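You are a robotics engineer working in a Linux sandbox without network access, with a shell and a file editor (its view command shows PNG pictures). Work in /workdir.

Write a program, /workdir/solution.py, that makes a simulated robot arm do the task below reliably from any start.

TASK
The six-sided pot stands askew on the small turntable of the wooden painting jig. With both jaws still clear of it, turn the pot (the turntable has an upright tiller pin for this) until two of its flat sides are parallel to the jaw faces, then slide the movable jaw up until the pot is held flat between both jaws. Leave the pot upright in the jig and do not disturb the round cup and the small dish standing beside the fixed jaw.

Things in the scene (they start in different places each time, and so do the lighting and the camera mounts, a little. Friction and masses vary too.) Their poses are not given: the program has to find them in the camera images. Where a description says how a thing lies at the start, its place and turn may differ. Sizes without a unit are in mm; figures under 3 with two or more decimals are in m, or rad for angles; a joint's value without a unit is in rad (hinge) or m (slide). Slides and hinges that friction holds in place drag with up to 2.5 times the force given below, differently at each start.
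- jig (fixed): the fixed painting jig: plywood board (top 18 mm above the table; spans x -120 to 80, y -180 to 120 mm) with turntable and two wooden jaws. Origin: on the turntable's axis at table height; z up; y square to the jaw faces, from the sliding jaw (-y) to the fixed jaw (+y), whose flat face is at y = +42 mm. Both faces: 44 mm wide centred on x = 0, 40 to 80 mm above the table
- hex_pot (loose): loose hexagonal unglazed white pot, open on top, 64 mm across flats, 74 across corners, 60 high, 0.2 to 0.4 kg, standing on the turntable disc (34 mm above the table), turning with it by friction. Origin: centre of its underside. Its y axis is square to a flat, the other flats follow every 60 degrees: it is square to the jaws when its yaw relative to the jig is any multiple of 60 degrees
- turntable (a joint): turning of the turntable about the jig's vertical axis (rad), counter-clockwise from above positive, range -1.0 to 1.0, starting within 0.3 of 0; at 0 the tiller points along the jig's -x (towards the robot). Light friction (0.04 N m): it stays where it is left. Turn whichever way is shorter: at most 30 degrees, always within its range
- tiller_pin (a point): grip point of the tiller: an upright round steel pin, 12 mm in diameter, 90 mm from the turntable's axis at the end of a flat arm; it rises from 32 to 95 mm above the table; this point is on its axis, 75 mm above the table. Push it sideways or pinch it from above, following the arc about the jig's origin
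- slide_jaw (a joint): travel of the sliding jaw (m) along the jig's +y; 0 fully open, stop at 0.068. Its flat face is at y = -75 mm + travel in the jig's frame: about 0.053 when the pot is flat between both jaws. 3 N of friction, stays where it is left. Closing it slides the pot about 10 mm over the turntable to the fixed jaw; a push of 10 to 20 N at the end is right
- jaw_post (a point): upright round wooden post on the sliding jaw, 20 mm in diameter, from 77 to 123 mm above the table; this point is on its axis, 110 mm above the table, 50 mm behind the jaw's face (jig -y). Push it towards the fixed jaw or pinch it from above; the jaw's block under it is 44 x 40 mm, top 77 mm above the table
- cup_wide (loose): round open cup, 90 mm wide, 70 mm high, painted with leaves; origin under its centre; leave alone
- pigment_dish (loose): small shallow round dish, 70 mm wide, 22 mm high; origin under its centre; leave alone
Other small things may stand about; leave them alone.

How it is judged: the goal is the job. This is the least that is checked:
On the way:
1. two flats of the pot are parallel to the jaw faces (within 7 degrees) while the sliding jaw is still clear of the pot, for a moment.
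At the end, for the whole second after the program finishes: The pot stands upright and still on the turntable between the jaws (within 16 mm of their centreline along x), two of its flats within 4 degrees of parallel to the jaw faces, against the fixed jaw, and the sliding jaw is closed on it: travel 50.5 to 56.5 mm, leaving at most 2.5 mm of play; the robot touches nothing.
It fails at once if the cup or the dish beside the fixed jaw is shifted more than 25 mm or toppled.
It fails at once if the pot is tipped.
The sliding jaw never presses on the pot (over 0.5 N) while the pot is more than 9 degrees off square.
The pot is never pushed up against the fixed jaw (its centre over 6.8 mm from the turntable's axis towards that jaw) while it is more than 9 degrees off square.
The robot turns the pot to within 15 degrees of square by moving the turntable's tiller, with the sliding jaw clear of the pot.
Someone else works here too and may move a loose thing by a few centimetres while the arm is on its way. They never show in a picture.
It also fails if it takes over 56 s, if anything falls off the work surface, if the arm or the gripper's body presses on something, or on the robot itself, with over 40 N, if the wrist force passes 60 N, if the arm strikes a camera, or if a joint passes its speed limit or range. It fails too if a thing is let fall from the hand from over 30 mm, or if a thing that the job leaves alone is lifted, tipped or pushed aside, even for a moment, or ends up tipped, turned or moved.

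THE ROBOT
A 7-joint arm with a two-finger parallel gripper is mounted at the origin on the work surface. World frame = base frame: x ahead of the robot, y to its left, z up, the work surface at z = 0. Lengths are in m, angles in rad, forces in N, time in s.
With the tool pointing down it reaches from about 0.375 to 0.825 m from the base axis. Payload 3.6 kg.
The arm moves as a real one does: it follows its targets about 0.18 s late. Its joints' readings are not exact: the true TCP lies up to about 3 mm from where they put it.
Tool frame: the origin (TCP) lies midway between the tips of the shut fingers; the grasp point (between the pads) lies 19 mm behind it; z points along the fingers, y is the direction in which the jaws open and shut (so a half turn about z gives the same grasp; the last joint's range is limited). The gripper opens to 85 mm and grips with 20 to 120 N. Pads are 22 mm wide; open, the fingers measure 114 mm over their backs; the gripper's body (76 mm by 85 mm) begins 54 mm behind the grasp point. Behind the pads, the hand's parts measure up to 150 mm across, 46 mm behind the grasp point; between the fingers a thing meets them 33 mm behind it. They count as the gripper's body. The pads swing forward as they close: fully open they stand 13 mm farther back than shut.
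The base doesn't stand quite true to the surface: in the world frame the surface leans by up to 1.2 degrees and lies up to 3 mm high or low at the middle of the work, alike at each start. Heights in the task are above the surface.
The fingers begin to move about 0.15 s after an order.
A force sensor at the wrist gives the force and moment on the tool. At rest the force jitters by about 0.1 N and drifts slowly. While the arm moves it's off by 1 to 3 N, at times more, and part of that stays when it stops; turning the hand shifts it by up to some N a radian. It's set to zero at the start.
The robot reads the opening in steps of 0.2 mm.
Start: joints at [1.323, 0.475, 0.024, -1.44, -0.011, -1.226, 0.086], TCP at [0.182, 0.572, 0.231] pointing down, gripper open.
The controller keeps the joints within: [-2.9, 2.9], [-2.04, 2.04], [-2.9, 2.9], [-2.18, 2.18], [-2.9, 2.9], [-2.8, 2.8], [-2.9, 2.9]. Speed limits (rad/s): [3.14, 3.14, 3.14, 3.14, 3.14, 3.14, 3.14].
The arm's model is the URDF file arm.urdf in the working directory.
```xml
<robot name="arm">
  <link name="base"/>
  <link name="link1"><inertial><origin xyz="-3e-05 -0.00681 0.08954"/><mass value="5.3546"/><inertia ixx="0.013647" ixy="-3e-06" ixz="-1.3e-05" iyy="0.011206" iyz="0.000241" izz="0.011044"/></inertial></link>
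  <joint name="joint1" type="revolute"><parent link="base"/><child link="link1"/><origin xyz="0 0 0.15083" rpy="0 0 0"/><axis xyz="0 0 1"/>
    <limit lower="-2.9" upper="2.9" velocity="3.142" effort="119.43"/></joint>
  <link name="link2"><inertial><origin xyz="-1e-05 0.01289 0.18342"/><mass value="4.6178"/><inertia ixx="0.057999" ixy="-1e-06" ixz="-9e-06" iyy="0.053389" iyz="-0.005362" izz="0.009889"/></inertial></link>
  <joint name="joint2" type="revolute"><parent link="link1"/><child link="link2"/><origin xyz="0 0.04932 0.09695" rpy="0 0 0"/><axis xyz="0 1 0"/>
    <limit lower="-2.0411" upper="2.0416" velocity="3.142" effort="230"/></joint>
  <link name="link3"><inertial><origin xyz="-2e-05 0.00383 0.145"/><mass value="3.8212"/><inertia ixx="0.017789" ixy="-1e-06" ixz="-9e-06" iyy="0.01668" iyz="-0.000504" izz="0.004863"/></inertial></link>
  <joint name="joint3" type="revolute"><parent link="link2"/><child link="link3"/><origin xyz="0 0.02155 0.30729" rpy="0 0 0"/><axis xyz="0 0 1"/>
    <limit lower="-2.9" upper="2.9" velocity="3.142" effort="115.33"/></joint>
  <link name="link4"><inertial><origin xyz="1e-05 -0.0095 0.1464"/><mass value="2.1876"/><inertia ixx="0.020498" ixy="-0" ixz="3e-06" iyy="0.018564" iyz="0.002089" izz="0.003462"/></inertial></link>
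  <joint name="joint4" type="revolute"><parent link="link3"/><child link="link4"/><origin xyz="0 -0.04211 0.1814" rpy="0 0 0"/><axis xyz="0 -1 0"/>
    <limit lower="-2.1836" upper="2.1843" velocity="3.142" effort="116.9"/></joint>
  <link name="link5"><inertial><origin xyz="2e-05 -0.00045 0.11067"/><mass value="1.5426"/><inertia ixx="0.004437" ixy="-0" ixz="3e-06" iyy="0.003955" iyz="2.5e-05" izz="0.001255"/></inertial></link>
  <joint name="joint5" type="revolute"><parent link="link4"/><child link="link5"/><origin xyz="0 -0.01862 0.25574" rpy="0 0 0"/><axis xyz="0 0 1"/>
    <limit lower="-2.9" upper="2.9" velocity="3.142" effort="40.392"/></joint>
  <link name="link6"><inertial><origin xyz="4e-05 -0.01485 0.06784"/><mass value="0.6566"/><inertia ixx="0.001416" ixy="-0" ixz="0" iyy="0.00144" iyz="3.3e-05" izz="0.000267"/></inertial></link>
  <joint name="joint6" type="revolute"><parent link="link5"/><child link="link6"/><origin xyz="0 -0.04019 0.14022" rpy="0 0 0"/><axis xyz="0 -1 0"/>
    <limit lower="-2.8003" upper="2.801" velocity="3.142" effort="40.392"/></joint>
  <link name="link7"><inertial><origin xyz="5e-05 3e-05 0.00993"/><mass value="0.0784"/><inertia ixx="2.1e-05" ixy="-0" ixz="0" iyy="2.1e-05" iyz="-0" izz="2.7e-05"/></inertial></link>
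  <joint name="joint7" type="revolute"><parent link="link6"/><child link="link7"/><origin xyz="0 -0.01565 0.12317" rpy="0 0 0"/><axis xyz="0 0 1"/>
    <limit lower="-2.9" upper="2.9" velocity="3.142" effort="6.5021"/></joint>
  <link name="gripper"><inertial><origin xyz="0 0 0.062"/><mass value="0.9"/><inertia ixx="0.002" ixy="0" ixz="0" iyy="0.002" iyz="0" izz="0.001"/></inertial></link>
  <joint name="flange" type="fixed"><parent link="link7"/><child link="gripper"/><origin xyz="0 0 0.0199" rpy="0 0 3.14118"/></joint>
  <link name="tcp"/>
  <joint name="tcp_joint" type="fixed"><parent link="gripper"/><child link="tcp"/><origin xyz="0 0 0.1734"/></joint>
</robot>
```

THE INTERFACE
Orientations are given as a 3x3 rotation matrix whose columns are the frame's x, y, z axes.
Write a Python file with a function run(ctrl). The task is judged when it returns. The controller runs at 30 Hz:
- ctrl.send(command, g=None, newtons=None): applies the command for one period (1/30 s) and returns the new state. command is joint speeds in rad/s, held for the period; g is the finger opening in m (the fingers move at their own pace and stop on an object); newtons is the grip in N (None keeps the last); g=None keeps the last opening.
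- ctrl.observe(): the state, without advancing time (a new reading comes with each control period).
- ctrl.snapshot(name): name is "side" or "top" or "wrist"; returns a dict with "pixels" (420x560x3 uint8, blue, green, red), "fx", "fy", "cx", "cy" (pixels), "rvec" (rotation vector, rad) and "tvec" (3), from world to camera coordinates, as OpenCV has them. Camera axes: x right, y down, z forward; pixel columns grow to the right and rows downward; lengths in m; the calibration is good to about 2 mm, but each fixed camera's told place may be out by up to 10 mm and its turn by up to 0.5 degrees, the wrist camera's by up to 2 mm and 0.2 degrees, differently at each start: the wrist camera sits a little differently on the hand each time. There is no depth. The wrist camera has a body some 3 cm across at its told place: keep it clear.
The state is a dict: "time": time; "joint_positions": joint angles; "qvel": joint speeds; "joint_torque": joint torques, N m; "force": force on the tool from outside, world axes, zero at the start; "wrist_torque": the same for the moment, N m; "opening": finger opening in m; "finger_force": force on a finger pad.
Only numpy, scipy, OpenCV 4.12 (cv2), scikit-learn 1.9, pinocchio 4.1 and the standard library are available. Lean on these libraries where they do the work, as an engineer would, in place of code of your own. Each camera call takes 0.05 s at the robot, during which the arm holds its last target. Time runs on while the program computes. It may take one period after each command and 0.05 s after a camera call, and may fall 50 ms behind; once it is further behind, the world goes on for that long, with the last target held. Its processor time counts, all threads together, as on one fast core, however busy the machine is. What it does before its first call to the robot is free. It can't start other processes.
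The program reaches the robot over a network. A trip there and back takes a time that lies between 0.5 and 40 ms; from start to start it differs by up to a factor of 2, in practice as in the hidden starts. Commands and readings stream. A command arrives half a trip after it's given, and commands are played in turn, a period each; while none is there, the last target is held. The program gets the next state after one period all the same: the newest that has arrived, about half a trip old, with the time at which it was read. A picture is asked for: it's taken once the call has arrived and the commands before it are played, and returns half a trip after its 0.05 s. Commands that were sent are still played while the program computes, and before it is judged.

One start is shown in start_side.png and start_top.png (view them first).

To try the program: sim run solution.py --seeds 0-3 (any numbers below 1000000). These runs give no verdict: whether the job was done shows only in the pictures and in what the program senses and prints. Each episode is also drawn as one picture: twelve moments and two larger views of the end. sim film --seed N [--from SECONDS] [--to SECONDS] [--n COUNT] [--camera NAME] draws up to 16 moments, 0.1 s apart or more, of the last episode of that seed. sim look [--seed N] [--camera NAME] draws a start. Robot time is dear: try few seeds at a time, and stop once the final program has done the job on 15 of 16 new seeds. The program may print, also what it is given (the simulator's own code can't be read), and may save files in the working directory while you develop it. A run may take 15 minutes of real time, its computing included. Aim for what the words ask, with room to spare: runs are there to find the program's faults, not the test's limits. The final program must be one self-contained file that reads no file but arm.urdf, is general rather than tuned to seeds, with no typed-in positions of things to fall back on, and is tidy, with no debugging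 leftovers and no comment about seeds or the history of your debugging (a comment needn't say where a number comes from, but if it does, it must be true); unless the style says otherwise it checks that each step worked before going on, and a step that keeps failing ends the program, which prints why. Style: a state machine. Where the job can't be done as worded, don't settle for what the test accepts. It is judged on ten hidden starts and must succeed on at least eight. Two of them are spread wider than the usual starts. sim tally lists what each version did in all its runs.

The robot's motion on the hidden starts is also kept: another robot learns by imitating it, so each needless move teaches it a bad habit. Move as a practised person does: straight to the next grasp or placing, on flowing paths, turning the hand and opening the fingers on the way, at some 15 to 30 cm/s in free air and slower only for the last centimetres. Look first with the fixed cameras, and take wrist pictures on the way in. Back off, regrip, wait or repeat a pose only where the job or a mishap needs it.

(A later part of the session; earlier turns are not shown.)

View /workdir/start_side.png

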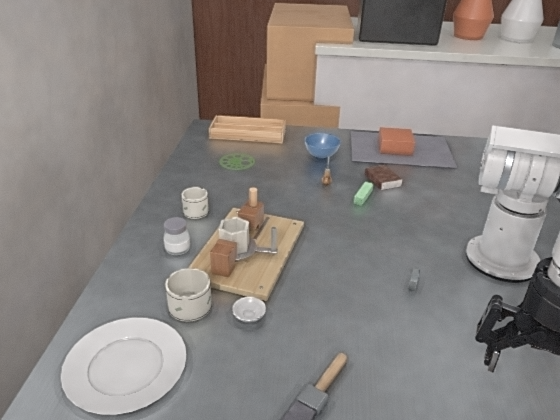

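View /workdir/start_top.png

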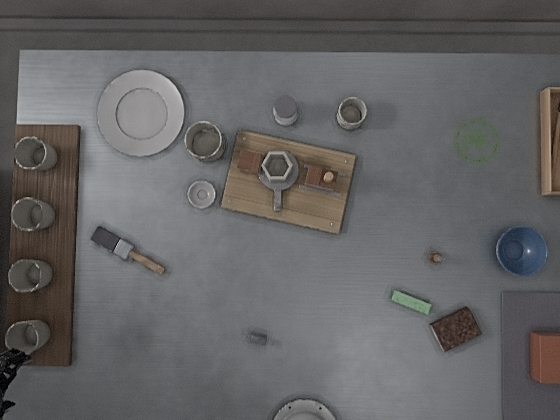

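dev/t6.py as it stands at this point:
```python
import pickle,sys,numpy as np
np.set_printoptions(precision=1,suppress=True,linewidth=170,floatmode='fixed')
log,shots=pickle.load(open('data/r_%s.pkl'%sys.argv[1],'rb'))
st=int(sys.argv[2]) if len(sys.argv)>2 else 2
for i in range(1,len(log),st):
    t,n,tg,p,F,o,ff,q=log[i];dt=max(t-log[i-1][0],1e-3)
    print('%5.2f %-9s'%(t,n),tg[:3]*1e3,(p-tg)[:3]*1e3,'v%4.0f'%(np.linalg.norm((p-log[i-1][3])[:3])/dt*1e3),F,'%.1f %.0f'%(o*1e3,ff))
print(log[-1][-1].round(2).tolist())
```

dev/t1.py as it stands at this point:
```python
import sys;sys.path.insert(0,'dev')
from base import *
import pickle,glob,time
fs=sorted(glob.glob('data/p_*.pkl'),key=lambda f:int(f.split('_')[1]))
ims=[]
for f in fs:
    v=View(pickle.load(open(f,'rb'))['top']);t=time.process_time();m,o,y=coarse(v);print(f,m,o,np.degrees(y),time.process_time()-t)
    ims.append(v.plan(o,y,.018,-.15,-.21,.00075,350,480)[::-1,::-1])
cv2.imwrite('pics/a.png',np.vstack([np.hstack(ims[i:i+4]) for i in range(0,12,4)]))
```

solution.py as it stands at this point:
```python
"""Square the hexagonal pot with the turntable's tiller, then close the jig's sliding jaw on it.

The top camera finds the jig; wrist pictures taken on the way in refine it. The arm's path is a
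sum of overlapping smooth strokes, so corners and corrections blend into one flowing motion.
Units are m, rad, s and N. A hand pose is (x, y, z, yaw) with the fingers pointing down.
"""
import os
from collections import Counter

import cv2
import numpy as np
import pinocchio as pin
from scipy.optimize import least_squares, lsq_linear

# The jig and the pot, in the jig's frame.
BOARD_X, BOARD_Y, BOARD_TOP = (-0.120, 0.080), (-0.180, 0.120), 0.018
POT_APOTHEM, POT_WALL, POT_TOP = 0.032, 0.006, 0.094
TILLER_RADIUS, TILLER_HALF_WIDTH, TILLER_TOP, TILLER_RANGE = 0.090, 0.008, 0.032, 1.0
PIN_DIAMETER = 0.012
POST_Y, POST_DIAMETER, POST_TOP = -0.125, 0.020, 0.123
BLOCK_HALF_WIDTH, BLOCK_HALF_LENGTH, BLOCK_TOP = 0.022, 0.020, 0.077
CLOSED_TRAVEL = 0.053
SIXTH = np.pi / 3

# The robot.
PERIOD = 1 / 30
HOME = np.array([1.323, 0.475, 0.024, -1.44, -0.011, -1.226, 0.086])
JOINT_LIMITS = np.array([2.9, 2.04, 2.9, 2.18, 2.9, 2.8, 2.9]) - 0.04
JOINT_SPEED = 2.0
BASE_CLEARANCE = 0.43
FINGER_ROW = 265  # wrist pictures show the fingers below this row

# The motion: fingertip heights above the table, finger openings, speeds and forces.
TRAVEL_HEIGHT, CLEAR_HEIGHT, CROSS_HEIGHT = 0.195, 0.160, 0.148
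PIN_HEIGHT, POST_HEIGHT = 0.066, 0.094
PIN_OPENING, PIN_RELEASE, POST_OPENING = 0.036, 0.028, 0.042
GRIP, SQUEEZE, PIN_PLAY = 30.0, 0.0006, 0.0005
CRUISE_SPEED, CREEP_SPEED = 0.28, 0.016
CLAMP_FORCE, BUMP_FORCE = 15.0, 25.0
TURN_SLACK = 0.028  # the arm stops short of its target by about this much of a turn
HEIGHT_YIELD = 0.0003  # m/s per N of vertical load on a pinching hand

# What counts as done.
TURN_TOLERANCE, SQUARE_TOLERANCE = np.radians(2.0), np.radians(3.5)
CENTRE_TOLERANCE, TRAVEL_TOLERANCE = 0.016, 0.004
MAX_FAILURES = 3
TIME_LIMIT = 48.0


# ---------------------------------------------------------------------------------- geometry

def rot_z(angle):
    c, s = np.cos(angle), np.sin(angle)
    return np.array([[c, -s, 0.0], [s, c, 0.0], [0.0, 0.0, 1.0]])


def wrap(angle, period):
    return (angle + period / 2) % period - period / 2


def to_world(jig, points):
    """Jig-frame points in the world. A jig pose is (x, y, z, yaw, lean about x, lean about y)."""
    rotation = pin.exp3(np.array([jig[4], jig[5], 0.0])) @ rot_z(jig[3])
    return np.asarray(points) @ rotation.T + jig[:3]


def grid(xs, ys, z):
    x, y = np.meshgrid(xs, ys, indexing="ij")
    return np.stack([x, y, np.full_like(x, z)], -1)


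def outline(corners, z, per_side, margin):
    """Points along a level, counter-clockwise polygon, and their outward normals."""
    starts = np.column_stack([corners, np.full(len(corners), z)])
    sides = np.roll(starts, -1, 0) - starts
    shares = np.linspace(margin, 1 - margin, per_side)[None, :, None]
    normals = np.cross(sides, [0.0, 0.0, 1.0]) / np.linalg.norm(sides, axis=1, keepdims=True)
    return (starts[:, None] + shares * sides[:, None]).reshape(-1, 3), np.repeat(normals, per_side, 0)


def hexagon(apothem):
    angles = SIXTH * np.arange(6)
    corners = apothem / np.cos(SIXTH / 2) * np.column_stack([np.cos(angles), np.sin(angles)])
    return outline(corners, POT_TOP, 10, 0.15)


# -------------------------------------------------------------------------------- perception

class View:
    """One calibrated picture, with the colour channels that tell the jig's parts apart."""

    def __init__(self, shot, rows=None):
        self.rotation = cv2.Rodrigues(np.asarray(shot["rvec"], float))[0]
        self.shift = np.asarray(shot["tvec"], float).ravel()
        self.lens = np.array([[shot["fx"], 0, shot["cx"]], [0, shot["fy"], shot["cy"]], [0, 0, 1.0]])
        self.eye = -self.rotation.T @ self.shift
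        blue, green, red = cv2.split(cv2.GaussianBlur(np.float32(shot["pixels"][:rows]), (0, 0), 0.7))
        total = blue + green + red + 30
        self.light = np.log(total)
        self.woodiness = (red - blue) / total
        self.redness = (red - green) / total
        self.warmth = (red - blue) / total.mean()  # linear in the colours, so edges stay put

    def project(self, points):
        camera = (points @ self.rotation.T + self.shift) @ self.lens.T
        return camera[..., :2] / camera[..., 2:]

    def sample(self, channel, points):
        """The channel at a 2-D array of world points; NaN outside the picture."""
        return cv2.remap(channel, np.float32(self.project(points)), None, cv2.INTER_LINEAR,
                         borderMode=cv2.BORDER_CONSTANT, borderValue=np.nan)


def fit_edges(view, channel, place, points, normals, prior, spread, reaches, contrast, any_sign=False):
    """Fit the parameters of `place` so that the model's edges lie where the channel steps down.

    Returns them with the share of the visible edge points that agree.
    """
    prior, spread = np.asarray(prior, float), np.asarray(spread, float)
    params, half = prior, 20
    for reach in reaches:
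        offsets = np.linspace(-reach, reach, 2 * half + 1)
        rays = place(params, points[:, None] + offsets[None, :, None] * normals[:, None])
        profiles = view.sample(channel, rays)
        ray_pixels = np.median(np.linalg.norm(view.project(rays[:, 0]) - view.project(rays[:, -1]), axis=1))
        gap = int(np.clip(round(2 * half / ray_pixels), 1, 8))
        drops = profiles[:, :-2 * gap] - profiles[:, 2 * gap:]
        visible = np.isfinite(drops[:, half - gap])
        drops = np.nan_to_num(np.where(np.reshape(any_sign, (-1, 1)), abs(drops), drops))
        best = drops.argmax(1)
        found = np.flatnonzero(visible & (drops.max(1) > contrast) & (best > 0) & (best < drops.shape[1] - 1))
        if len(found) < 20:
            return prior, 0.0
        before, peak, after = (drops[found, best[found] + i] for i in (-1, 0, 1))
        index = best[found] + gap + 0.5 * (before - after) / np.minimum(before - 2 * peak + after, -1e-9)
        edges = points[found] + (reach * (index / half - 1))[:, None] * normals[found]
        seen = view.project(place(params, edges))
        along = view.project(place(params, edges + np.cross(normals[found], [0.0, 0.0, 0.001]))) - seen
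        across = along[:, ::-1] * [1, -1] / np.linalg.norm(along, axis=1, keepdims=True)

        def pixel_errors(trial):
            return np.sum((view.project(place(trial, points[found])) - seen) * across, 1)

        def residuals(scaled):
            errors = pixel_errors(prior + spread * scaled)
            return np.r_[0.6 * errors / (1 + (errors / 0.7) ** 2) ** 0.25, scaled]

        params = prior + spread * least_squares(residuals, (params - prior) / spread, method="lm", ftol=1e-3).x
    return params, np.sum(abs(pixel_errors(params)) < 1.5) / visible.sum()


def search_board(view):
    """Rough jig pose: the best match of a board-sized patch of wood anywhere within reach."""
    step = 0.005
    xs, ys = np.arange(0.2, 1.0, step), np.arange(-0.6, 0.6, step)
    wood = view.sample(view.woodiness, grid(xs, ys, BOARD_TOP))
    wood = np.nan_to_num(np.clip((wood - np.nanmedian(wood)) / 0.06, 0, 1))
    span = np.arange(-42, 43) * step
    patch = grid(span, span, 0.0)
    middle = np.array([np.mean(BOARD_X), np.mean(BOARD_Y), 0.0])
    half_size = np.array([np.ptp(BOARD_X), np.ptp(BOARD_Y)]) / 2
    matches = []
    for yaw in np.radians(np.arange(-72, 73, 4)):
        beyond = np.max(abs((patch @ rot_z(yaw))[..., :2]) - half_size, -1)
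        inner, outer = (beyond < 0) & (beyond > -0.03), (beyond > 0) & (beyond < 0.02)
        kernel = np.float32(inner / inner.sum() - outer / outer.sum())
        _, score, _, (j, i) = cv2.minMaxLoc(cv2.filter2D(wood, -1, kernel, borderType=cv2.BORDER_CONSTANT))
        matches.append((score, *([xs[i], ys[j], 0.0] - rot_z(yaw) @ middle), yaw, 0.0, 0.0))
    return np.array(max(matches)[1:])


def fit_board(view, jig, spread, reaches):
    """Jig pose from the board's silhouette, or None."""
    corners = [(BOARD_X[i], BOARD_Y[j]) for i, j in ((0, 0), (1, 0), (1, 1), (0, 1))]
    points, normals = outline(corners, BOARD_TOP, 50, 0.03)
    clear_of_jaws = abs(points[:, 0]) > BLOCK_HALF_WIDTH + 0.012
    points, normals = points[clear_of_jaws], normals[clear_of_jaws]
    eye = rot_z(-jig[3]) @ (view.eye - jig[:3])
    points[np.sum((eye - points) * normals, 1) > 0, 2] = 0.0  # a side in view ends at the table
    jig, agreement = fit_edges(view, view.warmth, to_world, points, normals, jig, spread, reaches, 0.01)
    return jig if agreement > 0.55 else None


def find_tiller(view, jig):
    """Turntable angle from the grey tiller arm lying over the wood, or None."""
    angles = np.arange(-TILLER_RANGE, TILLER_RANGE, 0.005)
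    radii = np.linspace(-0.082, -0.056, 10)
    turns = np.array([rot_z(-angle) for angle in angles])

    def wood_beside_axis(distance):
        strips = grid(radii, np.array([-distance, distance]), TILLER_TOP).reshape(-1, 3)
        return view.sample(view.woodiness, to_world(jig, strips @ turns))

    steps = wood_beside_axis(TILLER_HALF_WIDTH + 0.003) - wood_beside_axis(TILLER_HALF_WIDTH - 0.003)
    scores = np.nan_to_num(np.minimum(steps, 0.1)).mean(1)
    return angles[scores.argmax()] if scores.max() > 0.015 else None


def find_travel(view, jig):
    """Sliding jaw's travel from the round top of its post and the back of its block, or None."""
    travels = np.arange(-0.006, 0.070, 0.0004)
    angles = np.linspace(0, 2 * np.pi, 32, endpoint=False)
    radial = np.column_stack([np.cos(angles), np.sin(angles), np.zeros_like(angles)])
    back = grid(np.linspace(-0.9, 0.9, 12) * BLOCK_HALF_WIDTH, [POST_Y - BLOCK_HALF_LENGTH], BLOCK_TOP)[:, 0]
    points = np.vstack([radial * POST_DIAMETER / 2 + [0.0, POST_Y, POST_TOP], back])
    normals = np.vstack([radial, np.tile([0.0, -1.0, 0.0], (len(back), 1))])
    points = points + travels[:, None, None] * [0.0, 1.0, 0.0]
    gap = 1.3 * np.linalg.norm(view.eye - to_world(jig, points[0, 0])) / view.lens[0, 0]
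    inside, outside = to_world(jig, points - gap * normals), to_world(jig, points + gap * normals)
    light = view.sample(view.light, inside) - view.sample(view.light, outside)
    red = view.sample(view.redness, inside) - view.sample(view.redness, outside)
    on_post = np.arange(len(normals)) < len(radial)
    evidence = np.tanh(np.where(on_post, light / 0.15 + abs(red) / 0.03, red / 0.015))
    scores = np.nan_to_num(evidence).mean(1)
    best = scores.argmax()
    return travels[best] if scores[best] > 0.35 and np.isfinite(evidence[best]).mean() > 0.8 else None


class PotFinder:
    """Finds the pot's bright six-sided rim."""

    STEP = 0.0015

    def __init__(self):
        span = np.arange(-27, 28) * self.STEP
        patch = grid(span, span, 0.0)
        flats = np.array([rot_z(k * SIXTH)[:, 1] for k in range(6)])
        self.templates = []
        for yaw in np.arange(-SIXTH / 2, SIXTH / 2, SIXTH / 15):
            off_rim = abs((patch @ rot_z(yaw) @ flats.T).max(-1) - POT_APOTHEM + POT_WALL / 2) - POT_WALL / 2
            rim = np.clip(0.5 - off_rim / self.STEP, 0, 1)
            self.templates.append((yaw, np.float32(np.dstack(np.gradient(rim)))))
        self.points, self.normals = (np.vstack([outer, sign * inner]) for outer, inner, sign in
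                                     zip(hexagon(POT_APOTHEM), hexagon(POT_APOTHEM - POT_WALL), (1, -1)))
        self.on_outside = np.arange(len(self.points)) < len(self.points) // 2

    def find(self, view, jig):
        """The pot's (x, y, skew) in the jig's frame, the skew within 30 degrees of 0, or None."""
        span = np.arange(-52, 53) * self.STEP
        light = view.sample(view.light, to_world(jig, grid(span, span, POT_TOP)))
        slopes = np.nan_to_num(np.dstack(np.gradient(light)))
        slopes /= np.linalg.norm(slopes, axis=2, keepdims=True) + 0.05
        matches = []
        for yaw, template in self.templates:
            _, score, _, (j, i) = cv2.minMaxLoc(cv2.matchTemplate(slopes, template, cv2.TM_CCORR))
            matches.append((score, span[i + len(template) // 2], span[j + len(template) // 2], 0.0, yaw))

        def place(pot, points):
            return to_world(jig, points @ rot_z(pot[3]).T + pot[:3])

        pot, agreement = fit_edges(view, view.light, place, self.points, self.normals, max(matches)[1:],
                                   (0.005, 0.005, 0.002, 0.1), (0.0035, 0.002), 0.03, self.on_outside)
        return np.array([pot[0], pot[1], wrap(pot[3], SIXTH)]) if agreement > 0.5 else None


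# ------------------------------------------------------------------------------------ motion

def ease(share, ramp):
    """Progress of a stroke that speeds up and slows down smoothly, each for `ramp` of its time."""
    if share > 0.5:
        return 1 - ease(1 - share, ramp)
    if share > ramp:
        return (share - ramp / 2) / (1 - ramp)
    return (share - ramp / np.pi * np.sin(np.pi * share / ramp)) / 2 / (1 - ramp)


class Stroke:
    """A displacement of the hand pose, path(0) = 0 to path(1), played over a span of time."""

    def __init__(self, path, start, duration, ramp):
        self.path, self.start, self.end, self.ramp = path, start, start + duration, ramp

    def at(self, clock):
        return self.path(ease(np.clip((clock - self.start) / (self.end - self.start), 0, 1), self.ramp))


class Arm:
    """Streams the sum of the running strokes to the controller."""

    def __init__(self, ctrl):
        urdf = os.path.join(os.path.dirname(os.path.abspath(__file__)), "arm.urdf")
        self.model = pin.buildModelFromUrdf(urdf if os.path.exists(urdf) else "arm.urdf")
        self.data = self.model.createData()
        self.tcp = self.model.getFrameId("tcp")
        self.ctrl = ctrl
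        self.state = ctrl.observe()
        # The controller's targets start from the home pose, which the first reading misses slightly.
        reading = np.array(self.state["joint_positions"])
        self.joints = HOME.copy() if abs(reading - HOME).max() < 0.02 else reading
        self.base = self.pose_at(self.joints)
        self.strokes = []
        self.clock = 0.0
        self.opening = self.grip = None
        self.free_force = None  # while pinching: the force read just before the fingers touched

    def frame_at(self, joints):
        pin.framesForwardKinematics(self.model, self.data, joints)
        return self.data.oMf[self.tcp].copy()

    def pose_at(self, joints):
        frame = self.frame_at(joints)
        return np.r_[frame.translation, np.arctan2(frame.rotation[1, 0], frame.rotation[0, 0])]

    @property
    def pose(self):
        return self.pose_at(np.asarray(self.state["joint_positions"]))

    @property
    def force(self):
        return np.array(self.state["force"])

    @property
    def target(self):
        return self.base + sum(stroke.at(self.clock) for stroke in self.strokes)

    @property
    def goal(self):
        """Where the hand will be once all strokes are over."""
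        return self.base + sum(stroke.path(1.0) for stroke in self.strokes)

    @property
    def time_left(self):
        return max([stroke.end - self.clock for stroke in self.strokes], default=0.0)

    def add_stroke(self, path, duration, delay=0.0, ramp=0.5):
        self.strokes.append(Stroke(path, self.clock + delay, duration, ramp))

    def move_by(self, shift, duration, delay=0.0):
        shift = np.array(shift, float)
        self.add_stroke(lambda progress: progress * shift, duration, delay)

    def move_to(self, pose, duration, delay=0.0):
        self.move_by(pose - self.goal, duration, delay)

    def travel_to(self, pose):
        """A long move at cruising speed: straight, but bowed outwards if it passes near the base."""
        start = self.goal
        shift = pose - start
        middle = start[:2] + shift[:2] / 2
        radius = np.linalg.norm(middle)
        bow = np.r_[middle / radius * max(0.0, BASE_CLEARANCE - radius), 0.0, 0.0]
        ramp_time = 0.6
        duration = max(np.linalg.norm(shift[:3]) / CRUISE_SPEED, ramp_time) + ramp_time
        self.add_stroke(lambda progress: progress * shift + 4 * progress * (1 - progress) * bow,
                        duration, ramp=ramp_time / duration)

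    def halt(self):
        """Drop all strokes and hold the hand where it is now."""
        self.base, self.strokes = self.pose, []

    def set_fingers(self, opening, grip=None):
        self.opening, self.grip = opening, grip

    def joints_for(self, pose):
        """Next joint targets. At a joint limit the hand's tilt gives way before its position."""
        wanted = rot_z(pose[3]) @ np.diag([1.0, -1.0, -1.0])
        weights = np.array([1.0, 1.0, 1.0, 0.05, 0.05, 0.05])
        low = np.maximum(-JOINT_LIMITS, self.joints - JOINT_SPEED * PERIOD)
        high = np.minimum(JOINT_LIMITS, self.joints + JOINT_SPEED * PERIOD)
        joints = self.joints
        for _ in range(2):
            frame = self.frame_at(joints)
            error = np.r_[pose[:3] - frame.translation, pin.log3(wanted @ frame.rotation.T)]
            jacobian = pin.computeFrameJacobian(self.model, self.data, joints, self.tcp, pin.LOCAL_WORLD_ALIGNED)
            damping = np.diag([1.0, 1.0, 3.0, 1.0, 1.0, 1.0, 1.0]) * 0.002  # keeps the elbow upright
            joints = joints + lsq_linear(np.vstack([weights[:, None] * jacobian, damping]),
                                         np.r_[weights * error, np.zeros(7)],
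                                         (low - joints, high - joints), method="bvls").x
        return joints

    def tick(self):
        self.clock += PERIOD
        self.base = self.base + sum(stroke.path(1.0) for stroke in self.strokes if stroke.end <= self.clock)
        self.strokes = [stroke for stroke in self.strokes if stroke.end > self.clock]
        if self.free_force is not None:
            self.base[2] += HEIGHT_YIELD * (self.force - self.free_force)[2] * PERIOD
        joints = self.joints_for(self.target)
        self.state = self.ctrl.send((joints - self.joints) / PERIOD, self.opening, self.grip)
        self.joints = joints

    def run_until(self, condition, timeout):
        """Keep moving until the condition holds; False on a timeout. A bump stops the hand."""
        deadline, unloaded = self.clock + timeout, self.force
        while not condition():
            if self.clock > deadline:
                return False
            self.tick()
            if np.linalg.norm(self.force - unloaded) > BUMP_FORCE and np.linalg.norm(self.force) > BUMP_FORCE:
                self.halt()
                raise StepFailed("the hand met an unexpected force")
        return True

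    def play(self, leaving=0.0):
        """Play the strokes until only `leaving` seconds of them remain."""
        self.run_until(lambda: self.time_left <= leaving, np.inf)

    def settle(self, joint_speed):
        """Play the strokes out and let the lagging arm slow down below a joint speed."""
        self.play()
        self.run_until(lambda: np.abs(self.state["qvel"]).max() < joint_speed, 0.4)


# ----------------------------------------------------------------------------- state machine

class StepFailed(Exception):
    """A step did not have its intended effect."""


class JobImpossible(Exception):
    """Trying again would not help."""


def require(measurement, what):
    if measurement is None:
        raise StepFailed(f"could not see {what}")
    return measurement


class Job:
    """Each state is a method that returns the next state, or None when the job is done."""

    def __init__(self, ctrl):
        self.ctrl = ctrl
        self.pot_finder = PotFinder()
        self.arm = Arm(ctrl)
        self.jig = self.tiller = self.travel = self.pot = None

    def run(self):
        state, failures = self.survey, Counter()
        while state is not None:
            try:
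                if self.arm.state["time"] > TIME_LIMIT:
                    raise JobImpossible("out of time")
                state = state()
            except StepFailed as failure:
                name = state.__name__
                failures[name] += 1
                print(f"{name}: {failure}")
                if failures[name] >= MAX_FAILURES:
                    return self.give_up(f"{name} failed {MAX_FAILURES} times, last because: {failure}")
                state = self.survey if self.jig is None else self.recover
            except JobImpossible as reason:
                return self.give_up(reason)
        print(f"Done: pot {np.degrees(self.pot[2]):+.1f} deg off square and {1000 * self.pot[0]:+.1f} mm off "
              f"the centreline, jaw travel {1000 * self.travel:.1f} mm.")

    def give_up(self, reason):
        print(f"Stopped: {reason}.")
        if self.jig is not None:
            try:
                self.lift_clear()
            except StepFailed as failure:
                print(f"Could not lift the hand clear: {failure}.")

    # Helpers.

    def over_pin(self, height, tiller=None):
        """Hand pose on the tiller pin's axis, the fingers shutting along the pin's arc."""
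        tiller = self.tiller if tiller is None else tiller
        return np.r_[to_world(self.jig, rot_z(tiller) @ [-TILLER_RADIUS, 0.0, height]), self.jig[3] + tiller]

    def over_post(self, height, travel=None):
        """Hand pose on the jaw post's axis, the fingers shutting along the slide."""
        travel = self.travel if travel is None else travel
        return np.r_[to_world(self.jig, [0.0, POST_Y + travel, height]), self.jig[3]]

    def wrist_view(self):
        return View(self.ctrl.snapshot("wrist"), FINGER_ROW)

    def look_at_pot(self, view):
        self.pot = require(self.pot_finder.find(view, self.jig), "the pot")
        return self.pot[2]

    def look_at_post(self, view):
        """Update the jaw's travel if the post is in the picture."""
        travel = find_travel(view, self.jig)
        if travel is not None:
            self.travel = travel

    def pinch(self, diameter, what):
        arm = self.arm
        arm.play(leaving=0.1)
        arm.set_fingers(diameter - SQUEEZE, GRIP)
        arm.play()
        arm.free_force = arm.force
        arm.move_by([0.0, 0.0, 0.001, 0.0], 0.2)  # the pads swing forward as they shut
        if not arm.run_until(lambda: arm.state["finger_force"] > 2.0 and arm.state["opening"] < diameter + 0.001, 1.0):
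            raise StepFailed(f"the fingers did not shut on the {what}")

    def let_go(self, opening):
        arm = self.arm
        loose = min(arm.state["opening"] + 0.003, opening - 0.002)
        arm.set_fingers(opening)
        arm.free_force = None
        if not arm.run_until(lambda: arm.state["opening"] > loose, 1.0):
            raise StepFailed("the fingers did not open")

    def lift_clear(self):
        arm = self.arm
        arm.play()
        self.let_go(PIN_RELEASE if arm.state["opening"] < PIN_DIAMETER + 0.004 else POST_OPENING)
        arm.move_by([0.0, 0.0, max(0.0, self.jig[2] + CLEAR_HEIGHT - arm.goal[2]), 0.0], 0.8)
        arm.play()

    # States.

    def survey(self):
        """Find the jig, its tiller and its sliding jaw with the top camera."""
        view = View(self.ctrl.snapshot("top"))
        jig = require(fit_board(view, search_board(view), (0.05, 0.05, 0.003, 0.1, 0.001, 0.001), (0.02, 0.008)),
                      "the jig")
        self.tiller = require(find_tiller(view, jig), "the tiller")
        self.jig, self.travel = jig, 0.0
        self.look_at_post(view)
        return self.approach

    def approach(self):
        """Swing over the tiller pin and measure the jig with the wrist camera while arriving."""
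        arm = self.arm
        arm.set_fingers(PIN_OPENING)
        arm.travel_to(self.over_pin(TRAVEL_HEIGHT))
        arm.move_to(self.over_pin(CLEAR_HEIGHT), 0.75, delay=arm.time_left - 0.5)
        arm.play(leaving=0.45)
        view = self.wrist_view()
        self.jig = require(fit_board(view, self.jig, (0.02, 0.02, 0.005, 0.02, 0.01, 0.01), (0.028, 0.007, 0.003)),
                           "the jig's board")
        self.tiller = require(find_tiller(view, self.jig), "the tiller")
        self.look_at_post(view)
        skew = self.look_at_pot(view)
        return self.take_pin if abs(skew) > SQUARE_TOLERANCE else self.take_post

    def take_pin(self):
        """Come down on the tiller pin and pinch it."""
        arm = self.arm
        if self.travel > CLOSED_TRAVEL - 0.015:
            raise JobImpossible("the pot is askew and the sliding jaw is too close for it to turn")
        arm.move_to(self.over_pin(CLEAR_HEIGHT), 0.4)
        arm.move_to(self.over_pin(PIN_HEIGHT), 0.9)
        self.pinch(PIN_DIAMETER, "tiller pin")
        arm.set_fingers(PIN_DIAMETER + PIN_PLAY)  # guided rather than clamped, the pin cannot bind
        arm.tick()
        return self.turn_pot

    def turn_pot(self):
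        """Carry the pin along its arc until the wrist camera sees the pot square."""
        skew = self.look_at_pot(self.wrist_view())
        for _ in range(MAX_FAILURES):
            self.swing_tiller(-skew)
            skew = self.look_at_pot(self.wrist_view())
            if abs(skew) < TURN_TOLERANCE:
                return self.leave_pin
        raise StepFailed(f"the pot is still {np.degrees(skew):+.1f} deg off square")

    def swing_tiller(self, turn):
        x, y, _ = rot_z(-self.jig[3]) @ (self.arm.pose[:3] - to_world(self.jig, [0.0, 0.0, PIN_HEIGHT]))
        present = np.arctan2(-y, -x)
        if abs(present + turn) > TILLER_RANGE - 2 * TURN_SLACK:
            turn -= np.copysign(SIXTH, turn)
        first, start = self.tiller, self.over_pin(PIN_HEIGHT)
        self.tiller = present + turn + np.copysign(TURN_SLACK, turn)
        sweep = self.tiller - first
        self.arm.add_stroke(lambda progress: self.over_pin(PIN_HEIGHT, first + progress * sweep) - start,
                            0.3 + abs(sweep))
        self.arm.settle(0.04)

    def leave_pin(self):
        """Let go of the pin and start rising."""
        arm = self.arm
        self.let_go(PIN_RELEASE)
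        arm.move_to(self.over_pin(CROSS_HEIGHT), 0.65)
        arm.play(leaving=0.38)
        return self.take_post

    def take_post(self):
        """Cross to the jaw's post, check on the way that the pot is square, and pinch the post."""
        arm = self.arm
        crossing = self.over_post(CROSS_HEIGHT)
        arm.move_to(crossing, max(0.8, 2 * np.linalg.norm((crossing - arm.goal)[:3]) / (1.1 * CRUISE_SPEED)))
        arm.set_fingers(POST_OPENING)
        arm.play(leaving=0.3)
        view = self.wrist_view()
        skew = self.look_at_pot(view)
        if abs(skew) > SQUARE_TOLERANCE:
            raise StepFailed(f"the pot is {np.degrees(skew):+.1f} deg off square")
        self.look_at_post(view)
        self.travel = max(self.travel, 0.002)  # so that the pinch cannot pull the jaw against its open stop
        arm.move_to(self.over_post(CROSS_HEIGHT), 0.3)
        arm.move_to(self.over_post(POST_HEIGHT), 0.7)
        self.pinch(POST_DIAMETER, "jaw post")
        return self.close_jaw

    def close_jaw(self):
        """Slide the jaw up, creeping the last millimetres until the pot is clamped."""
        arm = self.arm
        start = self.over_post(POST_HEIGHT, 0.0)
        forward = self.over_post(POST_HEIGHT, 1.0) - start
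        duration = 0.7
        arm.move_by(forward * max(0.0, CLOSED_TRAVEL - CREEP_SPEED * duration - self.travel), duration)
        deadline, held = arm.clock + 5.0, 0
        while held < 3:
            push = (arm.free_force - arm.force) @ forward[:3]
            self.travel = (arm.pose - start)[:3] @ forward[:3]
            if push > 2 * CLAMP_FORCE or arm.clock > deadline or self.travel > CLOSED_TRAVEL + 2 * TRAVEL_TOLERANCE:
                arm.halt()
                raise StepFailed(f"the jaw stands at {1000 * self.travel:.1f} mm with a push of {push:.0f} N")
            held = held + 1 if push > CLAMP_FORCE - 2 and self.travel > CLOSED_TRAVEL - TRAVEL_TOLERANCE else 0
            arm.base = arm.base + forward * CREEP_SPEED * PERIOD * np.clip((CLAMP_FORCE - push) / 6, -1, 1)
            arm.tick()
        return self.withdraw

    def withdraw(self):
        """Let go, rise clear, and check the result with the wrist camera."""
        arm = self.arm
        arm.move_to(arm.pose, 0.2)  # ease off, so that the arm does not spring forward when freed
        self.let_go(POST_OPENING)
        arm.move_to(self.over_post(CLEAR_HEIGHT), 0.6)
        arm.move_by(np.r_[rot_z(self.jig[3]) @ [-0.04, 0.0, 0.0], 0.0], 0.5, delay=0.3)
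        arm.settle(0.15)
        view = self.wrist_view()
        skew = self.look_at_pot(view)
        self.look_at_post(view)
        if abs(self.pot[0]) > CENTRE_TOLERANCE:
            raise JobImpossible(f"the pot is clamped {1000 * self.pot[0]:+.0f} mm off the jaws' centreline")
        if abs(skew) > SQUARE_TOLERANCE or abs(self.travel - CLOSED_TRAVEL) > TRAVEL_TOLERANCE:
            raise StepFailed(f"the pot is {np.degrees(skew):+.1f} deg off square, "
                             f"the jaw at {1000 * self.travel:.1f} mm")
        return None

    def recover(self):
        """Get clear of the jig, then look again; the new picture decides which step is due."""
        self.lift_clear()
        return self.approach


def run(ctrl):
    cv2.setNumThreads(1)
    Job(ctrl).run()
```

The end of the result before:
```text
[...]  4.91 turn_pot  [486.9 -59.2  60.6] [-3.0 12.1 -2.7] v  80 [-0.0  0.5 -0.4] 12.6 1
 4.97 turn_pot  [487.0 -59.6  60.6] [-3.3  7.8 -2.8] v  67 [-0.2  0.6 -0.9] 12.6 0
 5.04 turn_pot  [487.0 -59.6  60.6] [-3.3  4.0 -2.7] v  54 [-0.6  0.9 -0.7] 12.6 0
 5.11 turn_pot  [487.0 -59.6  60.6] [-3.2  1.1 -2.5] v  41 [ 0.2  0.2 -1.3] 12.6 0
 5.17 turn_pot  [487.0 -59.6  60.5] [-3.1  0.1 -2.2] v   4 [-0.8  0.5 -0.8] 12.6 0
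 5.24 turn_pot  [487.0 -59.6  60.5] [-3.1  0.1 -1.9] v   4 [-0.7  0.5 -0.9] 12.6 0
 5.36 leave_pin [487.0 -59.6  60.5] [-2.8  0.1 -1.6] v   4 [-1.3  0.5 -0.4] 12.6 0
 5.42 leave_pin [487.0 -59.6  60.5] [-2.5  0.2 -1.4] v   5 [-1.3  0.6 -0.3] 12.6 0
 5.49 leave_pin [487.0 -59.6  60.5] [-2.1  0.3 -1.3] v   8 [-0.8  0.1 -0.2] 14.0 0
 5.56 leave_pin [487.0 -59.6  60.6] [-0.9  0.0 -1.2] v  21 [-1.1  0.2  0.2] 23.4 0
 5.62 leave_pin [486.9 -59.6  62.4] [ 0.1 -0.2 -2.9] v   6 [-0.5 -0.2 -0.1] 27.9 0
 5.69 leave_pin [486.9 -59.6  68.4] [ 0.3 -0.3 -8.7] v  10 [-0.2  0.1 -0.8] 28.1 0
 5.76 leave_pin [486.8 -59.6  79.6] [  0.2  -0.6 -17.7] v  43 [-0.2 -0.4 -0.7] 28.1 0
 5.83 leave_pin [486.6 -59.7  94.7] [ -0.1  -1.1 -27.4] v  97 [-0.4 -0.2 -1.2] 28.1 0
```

```bash
cd /workdir; cat > dev/t7.py <<'E'
import sys;sys.path.insert(0,'.')
from solution import *
import pickle,glob
np.set_printoptions(precision=4,suppress=True,linewidth=170)
pf=PotFinder()
for f in sorted(glob.glob('data/r_*.pkl')):
    log,shots=pickle.load(open(f,'rb'))
    n,d,name,j=shots[-1];v=View(d,265)
    j2=fit_board(v,j,(.004,.004,.001,.01,.002,.002),(.007,.003))
    print(f,pf.find(v,j),'%.4f'%find_travel(v,j),'|',pf.find(v,j2),'%.4f'%find_travel(v,j2),j2-j)
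E
python dev/t7.py; python dev/t6.py 55289 | grep -E "close|withd" | tail -42
```

```text
data/r_14911.pkl [-0.0019  0.01   -0.0005] 0.0516 | [0.0003 0.0106 0.0014] 0.0536 [-0.0022 -0.0001 -0.      0.0004 -0.0001 -0.0001]
data/r_22744.pkl [-0.0032  0.0119  0.0052] 0.0536 | [-0.0004  0.0111  0.0024] 0.0536 [-0.0025  0.0015 -0.      0.003  -0.0001 -0.0001]
data/r_35756.pkl [-0.0022  0.0098 -0.0001] 0.0520 | [-0.0003  0.0103 -0.    ] 0.0536 [-0.0019  0.0001 -0.0003  0.0009 -0.0001 -0.0002]
data/r_40694.pkl [-0.0037  0.0101  0.0034] 0.0516 | [-0.0012  0.0106  0.0035] 0.0532 [-0.0024 -0.0006 -0.     -0.0003 -0.0001 -0.0002]
data/r_55289.pkl [-0.0022  0.0111 -0.0008] 0.0532 | [-0.0012  0.0112  0.0023] 0.0540 [-0.001   0.0002 -0.     -0.0002 -0.0001 -0.0001]
data/r_55357.pkl [-0.0011  0.0124  0.0071] 0.0540 | [0.0018 0.0113 0.0026] 0.0540 [-0.003   0.0005 -0.      0.0046 -0.     -0.0001]
data/r_60634.pkl [-0.0021  0.0111  0.0051] 0.0516 | [0.0008 0.0115 0.0034] 0.0540 [-0.0025 -0.0013 -0.      0.0015 -0.     -0.0002]
data/r_6970.pkl [-0.0022  0.0126  0.0076] 0.0544 | [-0.0001  0.0116  0.0028] 0.0540 [-0.0022  0.0006 -0.      0.0048 -0.     -0.0002]
10.09 close_jaw [ 474.3 -170.3   87.0] [ 0.1 -0.1 -0.3] v   2 [-1.3 -2.1  3.5] 19.7 11
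10.16 close_jaw [ 474.8 -168.8   87.1] [-0.4 -1.8 -0.4] v   2 [-0.4  1.0  4.8] 19.7 11
10.22 close_jaw [ 475.8 -165.9   87.2] [-1.4 -4.6 -0.5] v   1 [-0.4  1.2  4.7] 19.7 11
10.29 close_jaw [ 477.2 -161.4   87.3] [-2.9 -9.1 -0.6] v   0 [-0.6 -0.5  4.4] 19.7 11
10.36 close_jaw [ 479.2 -155.4   87.4] [ -4.6 -14.5  -0.7] v  18 [-0.5 -4.4  0.8] 19.7 12
10.43 close_jaw [ 481.4 -148.7   87.4] [ -5.6 -17.7  -0.7] v  65 [ 0.1 -4.8 -0.6] 19.7 12
10.49 close_jaw [ 483.5 -142.3   87.5] [ -5.9 -18.8  -0.7] v  89 [ 0.2 -4.6  0.2] 19.7 12
10.56 close_jaw [ 485.3 -137.0   87.5] [ -5.5 -17.9  -0.7] v 101 [ 1.0 -5.0  1.5] 19.7 12
10.62 close_jaw [ 486.5 -133.3   87.6] [ -4.6 -15.5  -0.7] v  93 [ 2.8 -5.7  1.5] 19.7 12
10.69 close_jaw [ 487.2 -131.2   87.6] [ -3.5 -12.3  -0.8] v  80 [ 4.7 -5.4  0.9] 19.7 12
10.76 close_jaw [ 487.6 -130.0   87.6] [-2.5 -9.5 -0.8] v  60 [ 6.0 -6.9  0.0] 19.7 12
10.82 close_jaw [ 487.9 -129.0   87.7] [-1.9 -7.6 -0.8] v  41 [ 7.1 -6.6  0.0] 19.7 12
10.89 close_jaw [ 488.2 -128.0   87.7] [-1.5 -6.6 -0.8] v  29 [ 7.8 -7.1 -0.6] 19.7 12
10.96 close_jaw [ 488.6 -127.0   87.7] [-1.3 -6.2 -0.8] v  22 [ 8.5 -7.1 -1.4] 19.7 11
11.03 close_jaw [ 488.9 -126.0   87.7] [-1.3 -6.0 -0.7] v  19 [ 8.8 -7.1 -2.6] 19.7 11
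11.09 close_jaw [ 489.2 -124.9   87.6] [-1.2 -5.9 -0.7] v  17 [ 8.9 -7.6 -3.6] 19.7 11
11.16 close_jaw [ 489.6 -123.9   87.6] [-1.2 -5.9 -0.6] v  16 [ 9.6 -7.1 -4.8] 19.7 11
11.22 close_jaw [ 489.9 -122.9   87.5] [-1.5 -6.8 -0.4] v   1 [  9.2 -10.6  -8.0] 19.7 11
11.29 close_jaw [ 490.2 -121.9   87.3] [-1.8 -7.8 -0.2] v   1 [ 10.0 -11.3 -11.8] 19.7 11
11.36 close_jaw [ 490.6 -120.9   87.1] [-2.2 -8.8  0.0] v   1 [  9.9 -12.3 -11.5] 19.7 12
11.43 close_jaw [ 490.8 -120.1   86.9] [-2.4 -9.5  0.2] v   1 [  7.8 -16.6  -9.5] 19.7 13
11.49 close_jaw [ 490.9 -119.9   86.7] [-2.5 -9.7  0.3] v   0 [  7.2 -18.5  -8.1] 19.7 13
11.56 withdraw  [ 490.8 -120.2   86.6] [-2.4 -9.4  0.4] v   0 [  6.4 -19.2  -6.6] 19.7 14
11.62 withdraw  [ 489.6 -124.8   86.8] [-1.2 -4.8  0.2] v   1 [  6.1 -18.9  -5.5] 19.7 14
11.69 withdraw  [ 488.5 -129.3   87.0] [-0.3  0.1 -0.1] v  14 [ 2.8 -4.5  0.1] 21.1 1
11.76 withdraw  [ 488.4 -129.6   87.1] [-0.3  4.8 -1.1] v  56 [ 0.7  1.0 -0.6] 30.4 0
11.82 withdraw  [ 488.4 -129.6   88.9] [-1.3  6.4 -2.9] v  21 [-1.7  0.4  0.8] 40.3 0
11.89 withdraw  [ 488.3 -129.6   94.9] [-0.5  5.8 -8.9] v  30 [-0.7 -0.0 -0.0] 42.0 0
11.96 withdraw  [ 488.1 -129.6  105.7] [ -1.4   3.9 -18.9] v  38 [-0.6  0.4 -0.8] 42.0 0
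12.03 withdraw  [ 487.8 -129.5  119.5] [ -1.9   1.7 -28.2] v  98 [-0.6  1.1 -0.3] 42.0 0
12.09 withdraw  [ 487.0 -129.3  133.4] [ -1.2  -1.3 -32.8] v 158 [-0.5 -0.9 -0.0] 42.0 0
12.16 withdraw  [ 483.2 -128.1  144.1] [  2.9  -2.2 -32.0] v 179 [-0.7  1.1  0.7] 42.0 0
12.22 withdraw  [ 475.6 -125.6  150.1] [  9.9  -3.9 -25.9] v 180 [ 0.0 -0.1  0.3] 42.0 0
12.29 withdraw  [ 465.7 -122.4  151.9] [ 16.8  -6.2 -17.1] v 161 [-0.8  0.0 -0.6] 42.0 0
12.36 withdraw  [ 456.6 -119.4  152.0] [22.2 -8.2 -8.5] v 133 [0.2 0.2 1.6] 42.0 0
12.43 withdraw  [ 451.0 -117.6  152.0] [19.5 -8.1 -4.1] v 147 [-0.4  0.1  0.7] 42.0 0
12.49 withdraw  [ 449.3 -117.0  152.0] [12.4 -6.1 -2.0] v 141 [-1.0 -0.3  0.5] 42.0 0
12.56 withdraw  [ 449.2 -117.0  152.0] [ 5.0 -3.2 -1.1] v 108 [-2.1  0.2  0.0] 42.0 0
```

```bash
cd /workdir; python - <<'E'
s=open('solution.py').read()
def rep(a,b):
    global s
    assert s.count(a)==1,a
    s=s.replace(a,b)
rep("TURN_SLACK = 0.028  # the arm stops short of its target by about this much of a turn","TURN_SLACK = 0.006  # the pin trails the hand by about this angle")
rep('TILLER_RANGE - 2 * TURN_SLACK','TILLER_RANGE - 0.05')
rep('CENTRE_TOLERANCE, TRAVEL_TOLERANCE = 0.016, 0.004','CENTRE_TOLERANCE = 0.016\nSEEN_TRAVEL_TOLERANCE, FELT_TRAVEL_TOLERANCE = 0.0025, 0.006')
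rep('CLOSED_TRAVEL + 2 * TRAVEL_TOLERANCE','CLOSED_TRAVEL + FELT_TRAVEL_TOLERANCE')
rep('''            held = held + 1 if push > CLAMP_FORCE - 2 and self.travel > CLOSED_TRAVEL - TRAVEL_TOLERANCE else 0
''','''            clamped = push > CLAMP_FORCE - 1.5 and self.travel > CLOSED_TRAVEL - FELT_TRAVEL_TOLERANCE
            held = held + 1 if clamped else 0
''')
rep('''        arm.move_to(crossing, max(0.8, 2 * np.linalg.norm((crossing - arm.goal)[:3]) / (1.1 * CRUISE_SPEED)))
        arm.set_fingers(POST_OPENING)
        arm.play(leaving=0.3)
        view = self.wrist_view()
        skew = self.look_at_pot(view)
        if abs(skew) > SQUARE_TOLERANCE:
            raise StepFailed(f"the pot is {np.degrees(skew):+.1f} deg off square")
        self.look_at_post(view)
        self.travel = max(self.travel, 0.002)  # so that the pinch cannot pull the jaw against its open stop
        arm.move_to(self.over_post(CROSS_HEIGHT), 0.3)
''','''        duration = max(0.8, 2 * np.linalg.norm((crossing - arm.goal)[:3]) / (1.1 * CRUISE_SPEED))
        arm.move_to(crossing, duration)
        arm.set_fingers(POST_OPENING)
        arm.play(leaving=duration - 0.25)
        skew = self.look_at_pot(self.wrist_view())
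        if abs(skew) > SQUARE_TOLERANCE:
            raise StepFailed(f"the pot is {np.degrees(skew):+.1f} deg off square")
        arm.play(leaving=0.32)
''')
rep('''        crossing = self.over_post(CROSS_HEIGHT)
''','''        self.travel = max(self.travel, 0.002)  # so that the pinch cannot pull the jaw against its open stop
        crossing = self.over_post(CROSS_HEIGHT)
''')
rep('''    def look_at_post(self, view):
        """Update the jaw's travel if the post is in the picture."""
        travel = find_travel(view, self.jig)
        if travel is not None:
            self.travel = travel

''','')
rep('''        self.jig, self.travel = jig, 0.0
        self.look_at_post(view)
''','''        self.jig, self.travel = jig, find_travel(view, jig)
''')
rep('''        self.look_at_post(view)
        skew = self.look_at_pot(view)
        return self.take_pin''','''        travel = find_travel(view, self.jig)  # the post can lie outside this picture
        self.travel = require(self.travel if travel is None else travel, "the jaw post")
        skew = self.look_at_pot(view)
        return self.take_pin''')
rep('''        skew = self.look_at_pot(view)
        self.look_at_post(view)
''','''        self.jig = require(fit_board(view, self.jig, (0.004, 0.004, 0.001, 0.01, 0.002, 0.002), (0.007, 0.003)),
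                           "the jig's board")
        self.travel = require(find_travel(view, self.jig), "the jaw post")
        skew = self.look_at_pot(view)
''')
rep('CLOSED_TRAVEL) > TRAVEL_TOLERANCE','CLOSED_TRAVEL) > SEEN_TRAVEL_TOLERANCE')
rep('''        arm = self.arm
        arm.play()
        self.let_go(PIN_RELEASE''','''        arm = self.arm
        arm.play()
        self.let_go(PIN_RELEASE''')
open('solution.py','w').write(s)
E
cat > dev/t8.py <<'E'
import sys;sys.path.insert(0,'.')
from solution import *
import pickle,glob,itertools
cv2.setNumThreads(1)
np.set_printoptions(precision=3,suppress=True,linewidth=170)
class C:
    def __init__(s): s.q=HOME.copy();s.v=0
    def observe(s): return dict(joint_positions=s.q.copy(),force=np.zeros(3),time=0,qvel=np.zeros(7))
    def send(s,c,*a):
        s.q=s.q+c*PERIOD;s.v=max(s.v,abs(c).max());s.err=max(getattr(s,'err',0),np.linalg.norm((s.arm.pose_at(s.q)-s.arm.target)[:3]));s.tilt=max(getattr(s,'tilt',0),np.arccos(-s.arm.frame_at(s.q).rotation[2,2]));return s.observe()
for x,y,yaw in itertools.product((.45,.68),(-.25,0,.33),(-.6,.6)):
    c=C();j=Job(c);a=c.arm=j.arm;j.jig=np.array([x,y,0,yaw,0,0]);j.tiller=np.sign(yaw)*.3;j.travel=.005
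    a.travel_to(j.over_pin(TRAVEL_HEIGHT));a.play();a.move_to(j.over_pin(PIN_HEIGHT),1);a.play();j.swing_tiller(np.sign(yaw)*.52);q=c.q.copy()
    a.move_to(j.over_post(POST_HEIGHT),1.3);a.play()
    print(x,y,yaw,'v %.2f err %.4f tilt %.3f'%(c.v,c.err,c.tilt),q)
pf=PotFinder();rng=np.random.default_rng(0);bad=0;n=0;E=[]
def alter(d):
    d=dict(d);g=rng.uniform(.5,1.45)*rng.uniform(.9,1.1,3);d['pixels']=np.uint8(np.clip(d['pixels']*g+rng.normal(0,2.5,d['pixels'].shape),0,255));return d,g
for f in sorted(glob.glob('data/r_*.pkl')):
    log,shots=pickle.load(open(f,'rb'));ref=None
    for k in range(9):
        A=(lambda d:(d,0)) if k==0 else alter
        try:
            d,g=A(shots[0][1]);v=View(d);j=fit_board(v,search_board(v),(0.05, 0.05, 0.003, 0.1, 0.001, 0.001), (0.02, 0.008));r=[find_tiller(v,j),find_travel(v,j)]
            j[:2]+=rng.uniform(-.008,.008,2)
            d,g=A(shots[1][1]);v=View(d,265);j=fit_board(v,j,(0.02, 0.02, 0.005, 0.02, 0.01, 0.01), (0.028, 0.007, 0.003));r+=[*j[:4],find_tiller(v,j),pf.find(v,j)[2]]
            d,g=A(shots[2][1]);r+=[pf.find(View(d,265),j)[2]]
            d,g=A(shots[-1][1]);v=View(d,265);j=fit_board(v,j,(.004,.004,.001,.01,.002,.002),(.007,.003));r+=[find_travel(v,j),pf.find(v,j)[2]]
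            r=np.array(r,float)
            if k==0:ref=r
            e=abs(wrap(r-ref,SIXTH));E.append(e)
            if np.isnan(e).any():print(f,g,r)
        except Exception as e: print(f,g,len(r),e)
print(np.nanmax(E,0)*1e3)
E
python dev/t8.py
```

```text
0.45 -0.25 -0.6 v 1.82 err 0.0000 tilt 0.000 [-0.123  0.487 -0.174 -1.962  0.125 -0.703  1.054]
0.45 -0.25 0.6 v 1.33 err 0.0000 tilt 0.000 [-0.535  0.589 -0.06  -1.747  0.046 -0.807 -2.042]
0.45 0 -0.6 v 1.88 err 0.0000 tilt 0.000 [ 0.437  0.457 -0.171 -2.015  0.12  -0.678  1.615]
0.45 0 0.6 v 1.30 err 0.0000 tilt 0.000 [-0.016  0.442 -0.105 -2.031  0.072 -0.672 -1.594]
0.45 0.33 -0.6 v 1.70 err 0.0000 tilt 0.000 [ 0.91   0.68  -0.108 -1.577  0.088 -0.89   2.197]
0.45 0.33 0.6 v 1.42 err 0.0000 tilt 0.000 [ 0.592  0.496  0.005 -1.916 -0.004 -0.73  -0.826]
0.68 -0.25 -0.6 v 1.66 err 0.0000 tilt 0.000 [-0.096  0.823 -0.137 -1.297  0.117 -1.03   1.177]
0.68 -0.25 0.6 v 1.31 err 0.0000 tilt 0.000 [-0.397  0.918 -0.027 -1.079  0.024 -1.145 -1.848]
0.68 0 -0.6 v 1.67 err 0.0000 tilt 0.000 [ 0.268  0.795 -0.12  -1.349  0.101 -1.004  1.556]
0.68 0 0.6 v 1.28 err 0.0000 tilt 0.000 [-0.06   0.77  -0.008 -1.378  0.006 -0.993 -1.495]
0.68 0.33 -0.6 v 1.55 err 0.0000 tilt 0.000 [ 0.649  1.019 -0.079 -0.877  0.071 -1.248  2.012]
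0.68 0.33 0.6 v 1.35 err 0.0000 tilt 0.000 [ 0.397  0.83   0.026 -1.253 -0.022 -1.059 -1.   ]
data/r_55289.pkl [0.812 0.818 0.785] 2 'NoneType' object is not subscriptable
data/r_55289.pkl [1.205 1.137 1.213] 2 'NoneType' object is not subscriptable
[35.     8.8    1.668  1.295  2.424  4.751 20.    27.673  5.707  1.2    6.202]
/workdir/dev/t8.py:10: RuntimeWarning: invalid value encountered in arccos
  s.q=s.q+c*PERIOD;s.v=max(s.v,abs(c).max());s.err=max(getattr(s,'err',0),np.linalg.norm((s.arm.pose_at(s.q)-s.arm.target)[:3]));s.tilt=max(getattr(s,'tilt',0),np.arccos(-s.arm.frame_at(s.q).rotation[2,2]));return s.observe()
```

```bash
cd /workdir; cat > dev/t9.py <<'E'
import pickle,glob,cv2,numpy as np,sys
ims=[]
for f in sorted(glob.glob('data/r_*.pkl'))[:12]:
    log,shots=pickle.load(open(f,'rb'));im=shots[int(sys.argv[1])][1]['pixels'][:290].copy();cv2.putText(im,f[5:],(5,280),0,.6,(0,255,255));ims.append(im)
while len(ims)%3: ims.append(ims[0]*0)
cv2.imwrite('pics/a.png',np.vstack([np.hstack(ims[i:i+3]) for i in range(0,len(ims),3)]))
E
python dev/t9.py 1
```

View /workdir/pics/a.png

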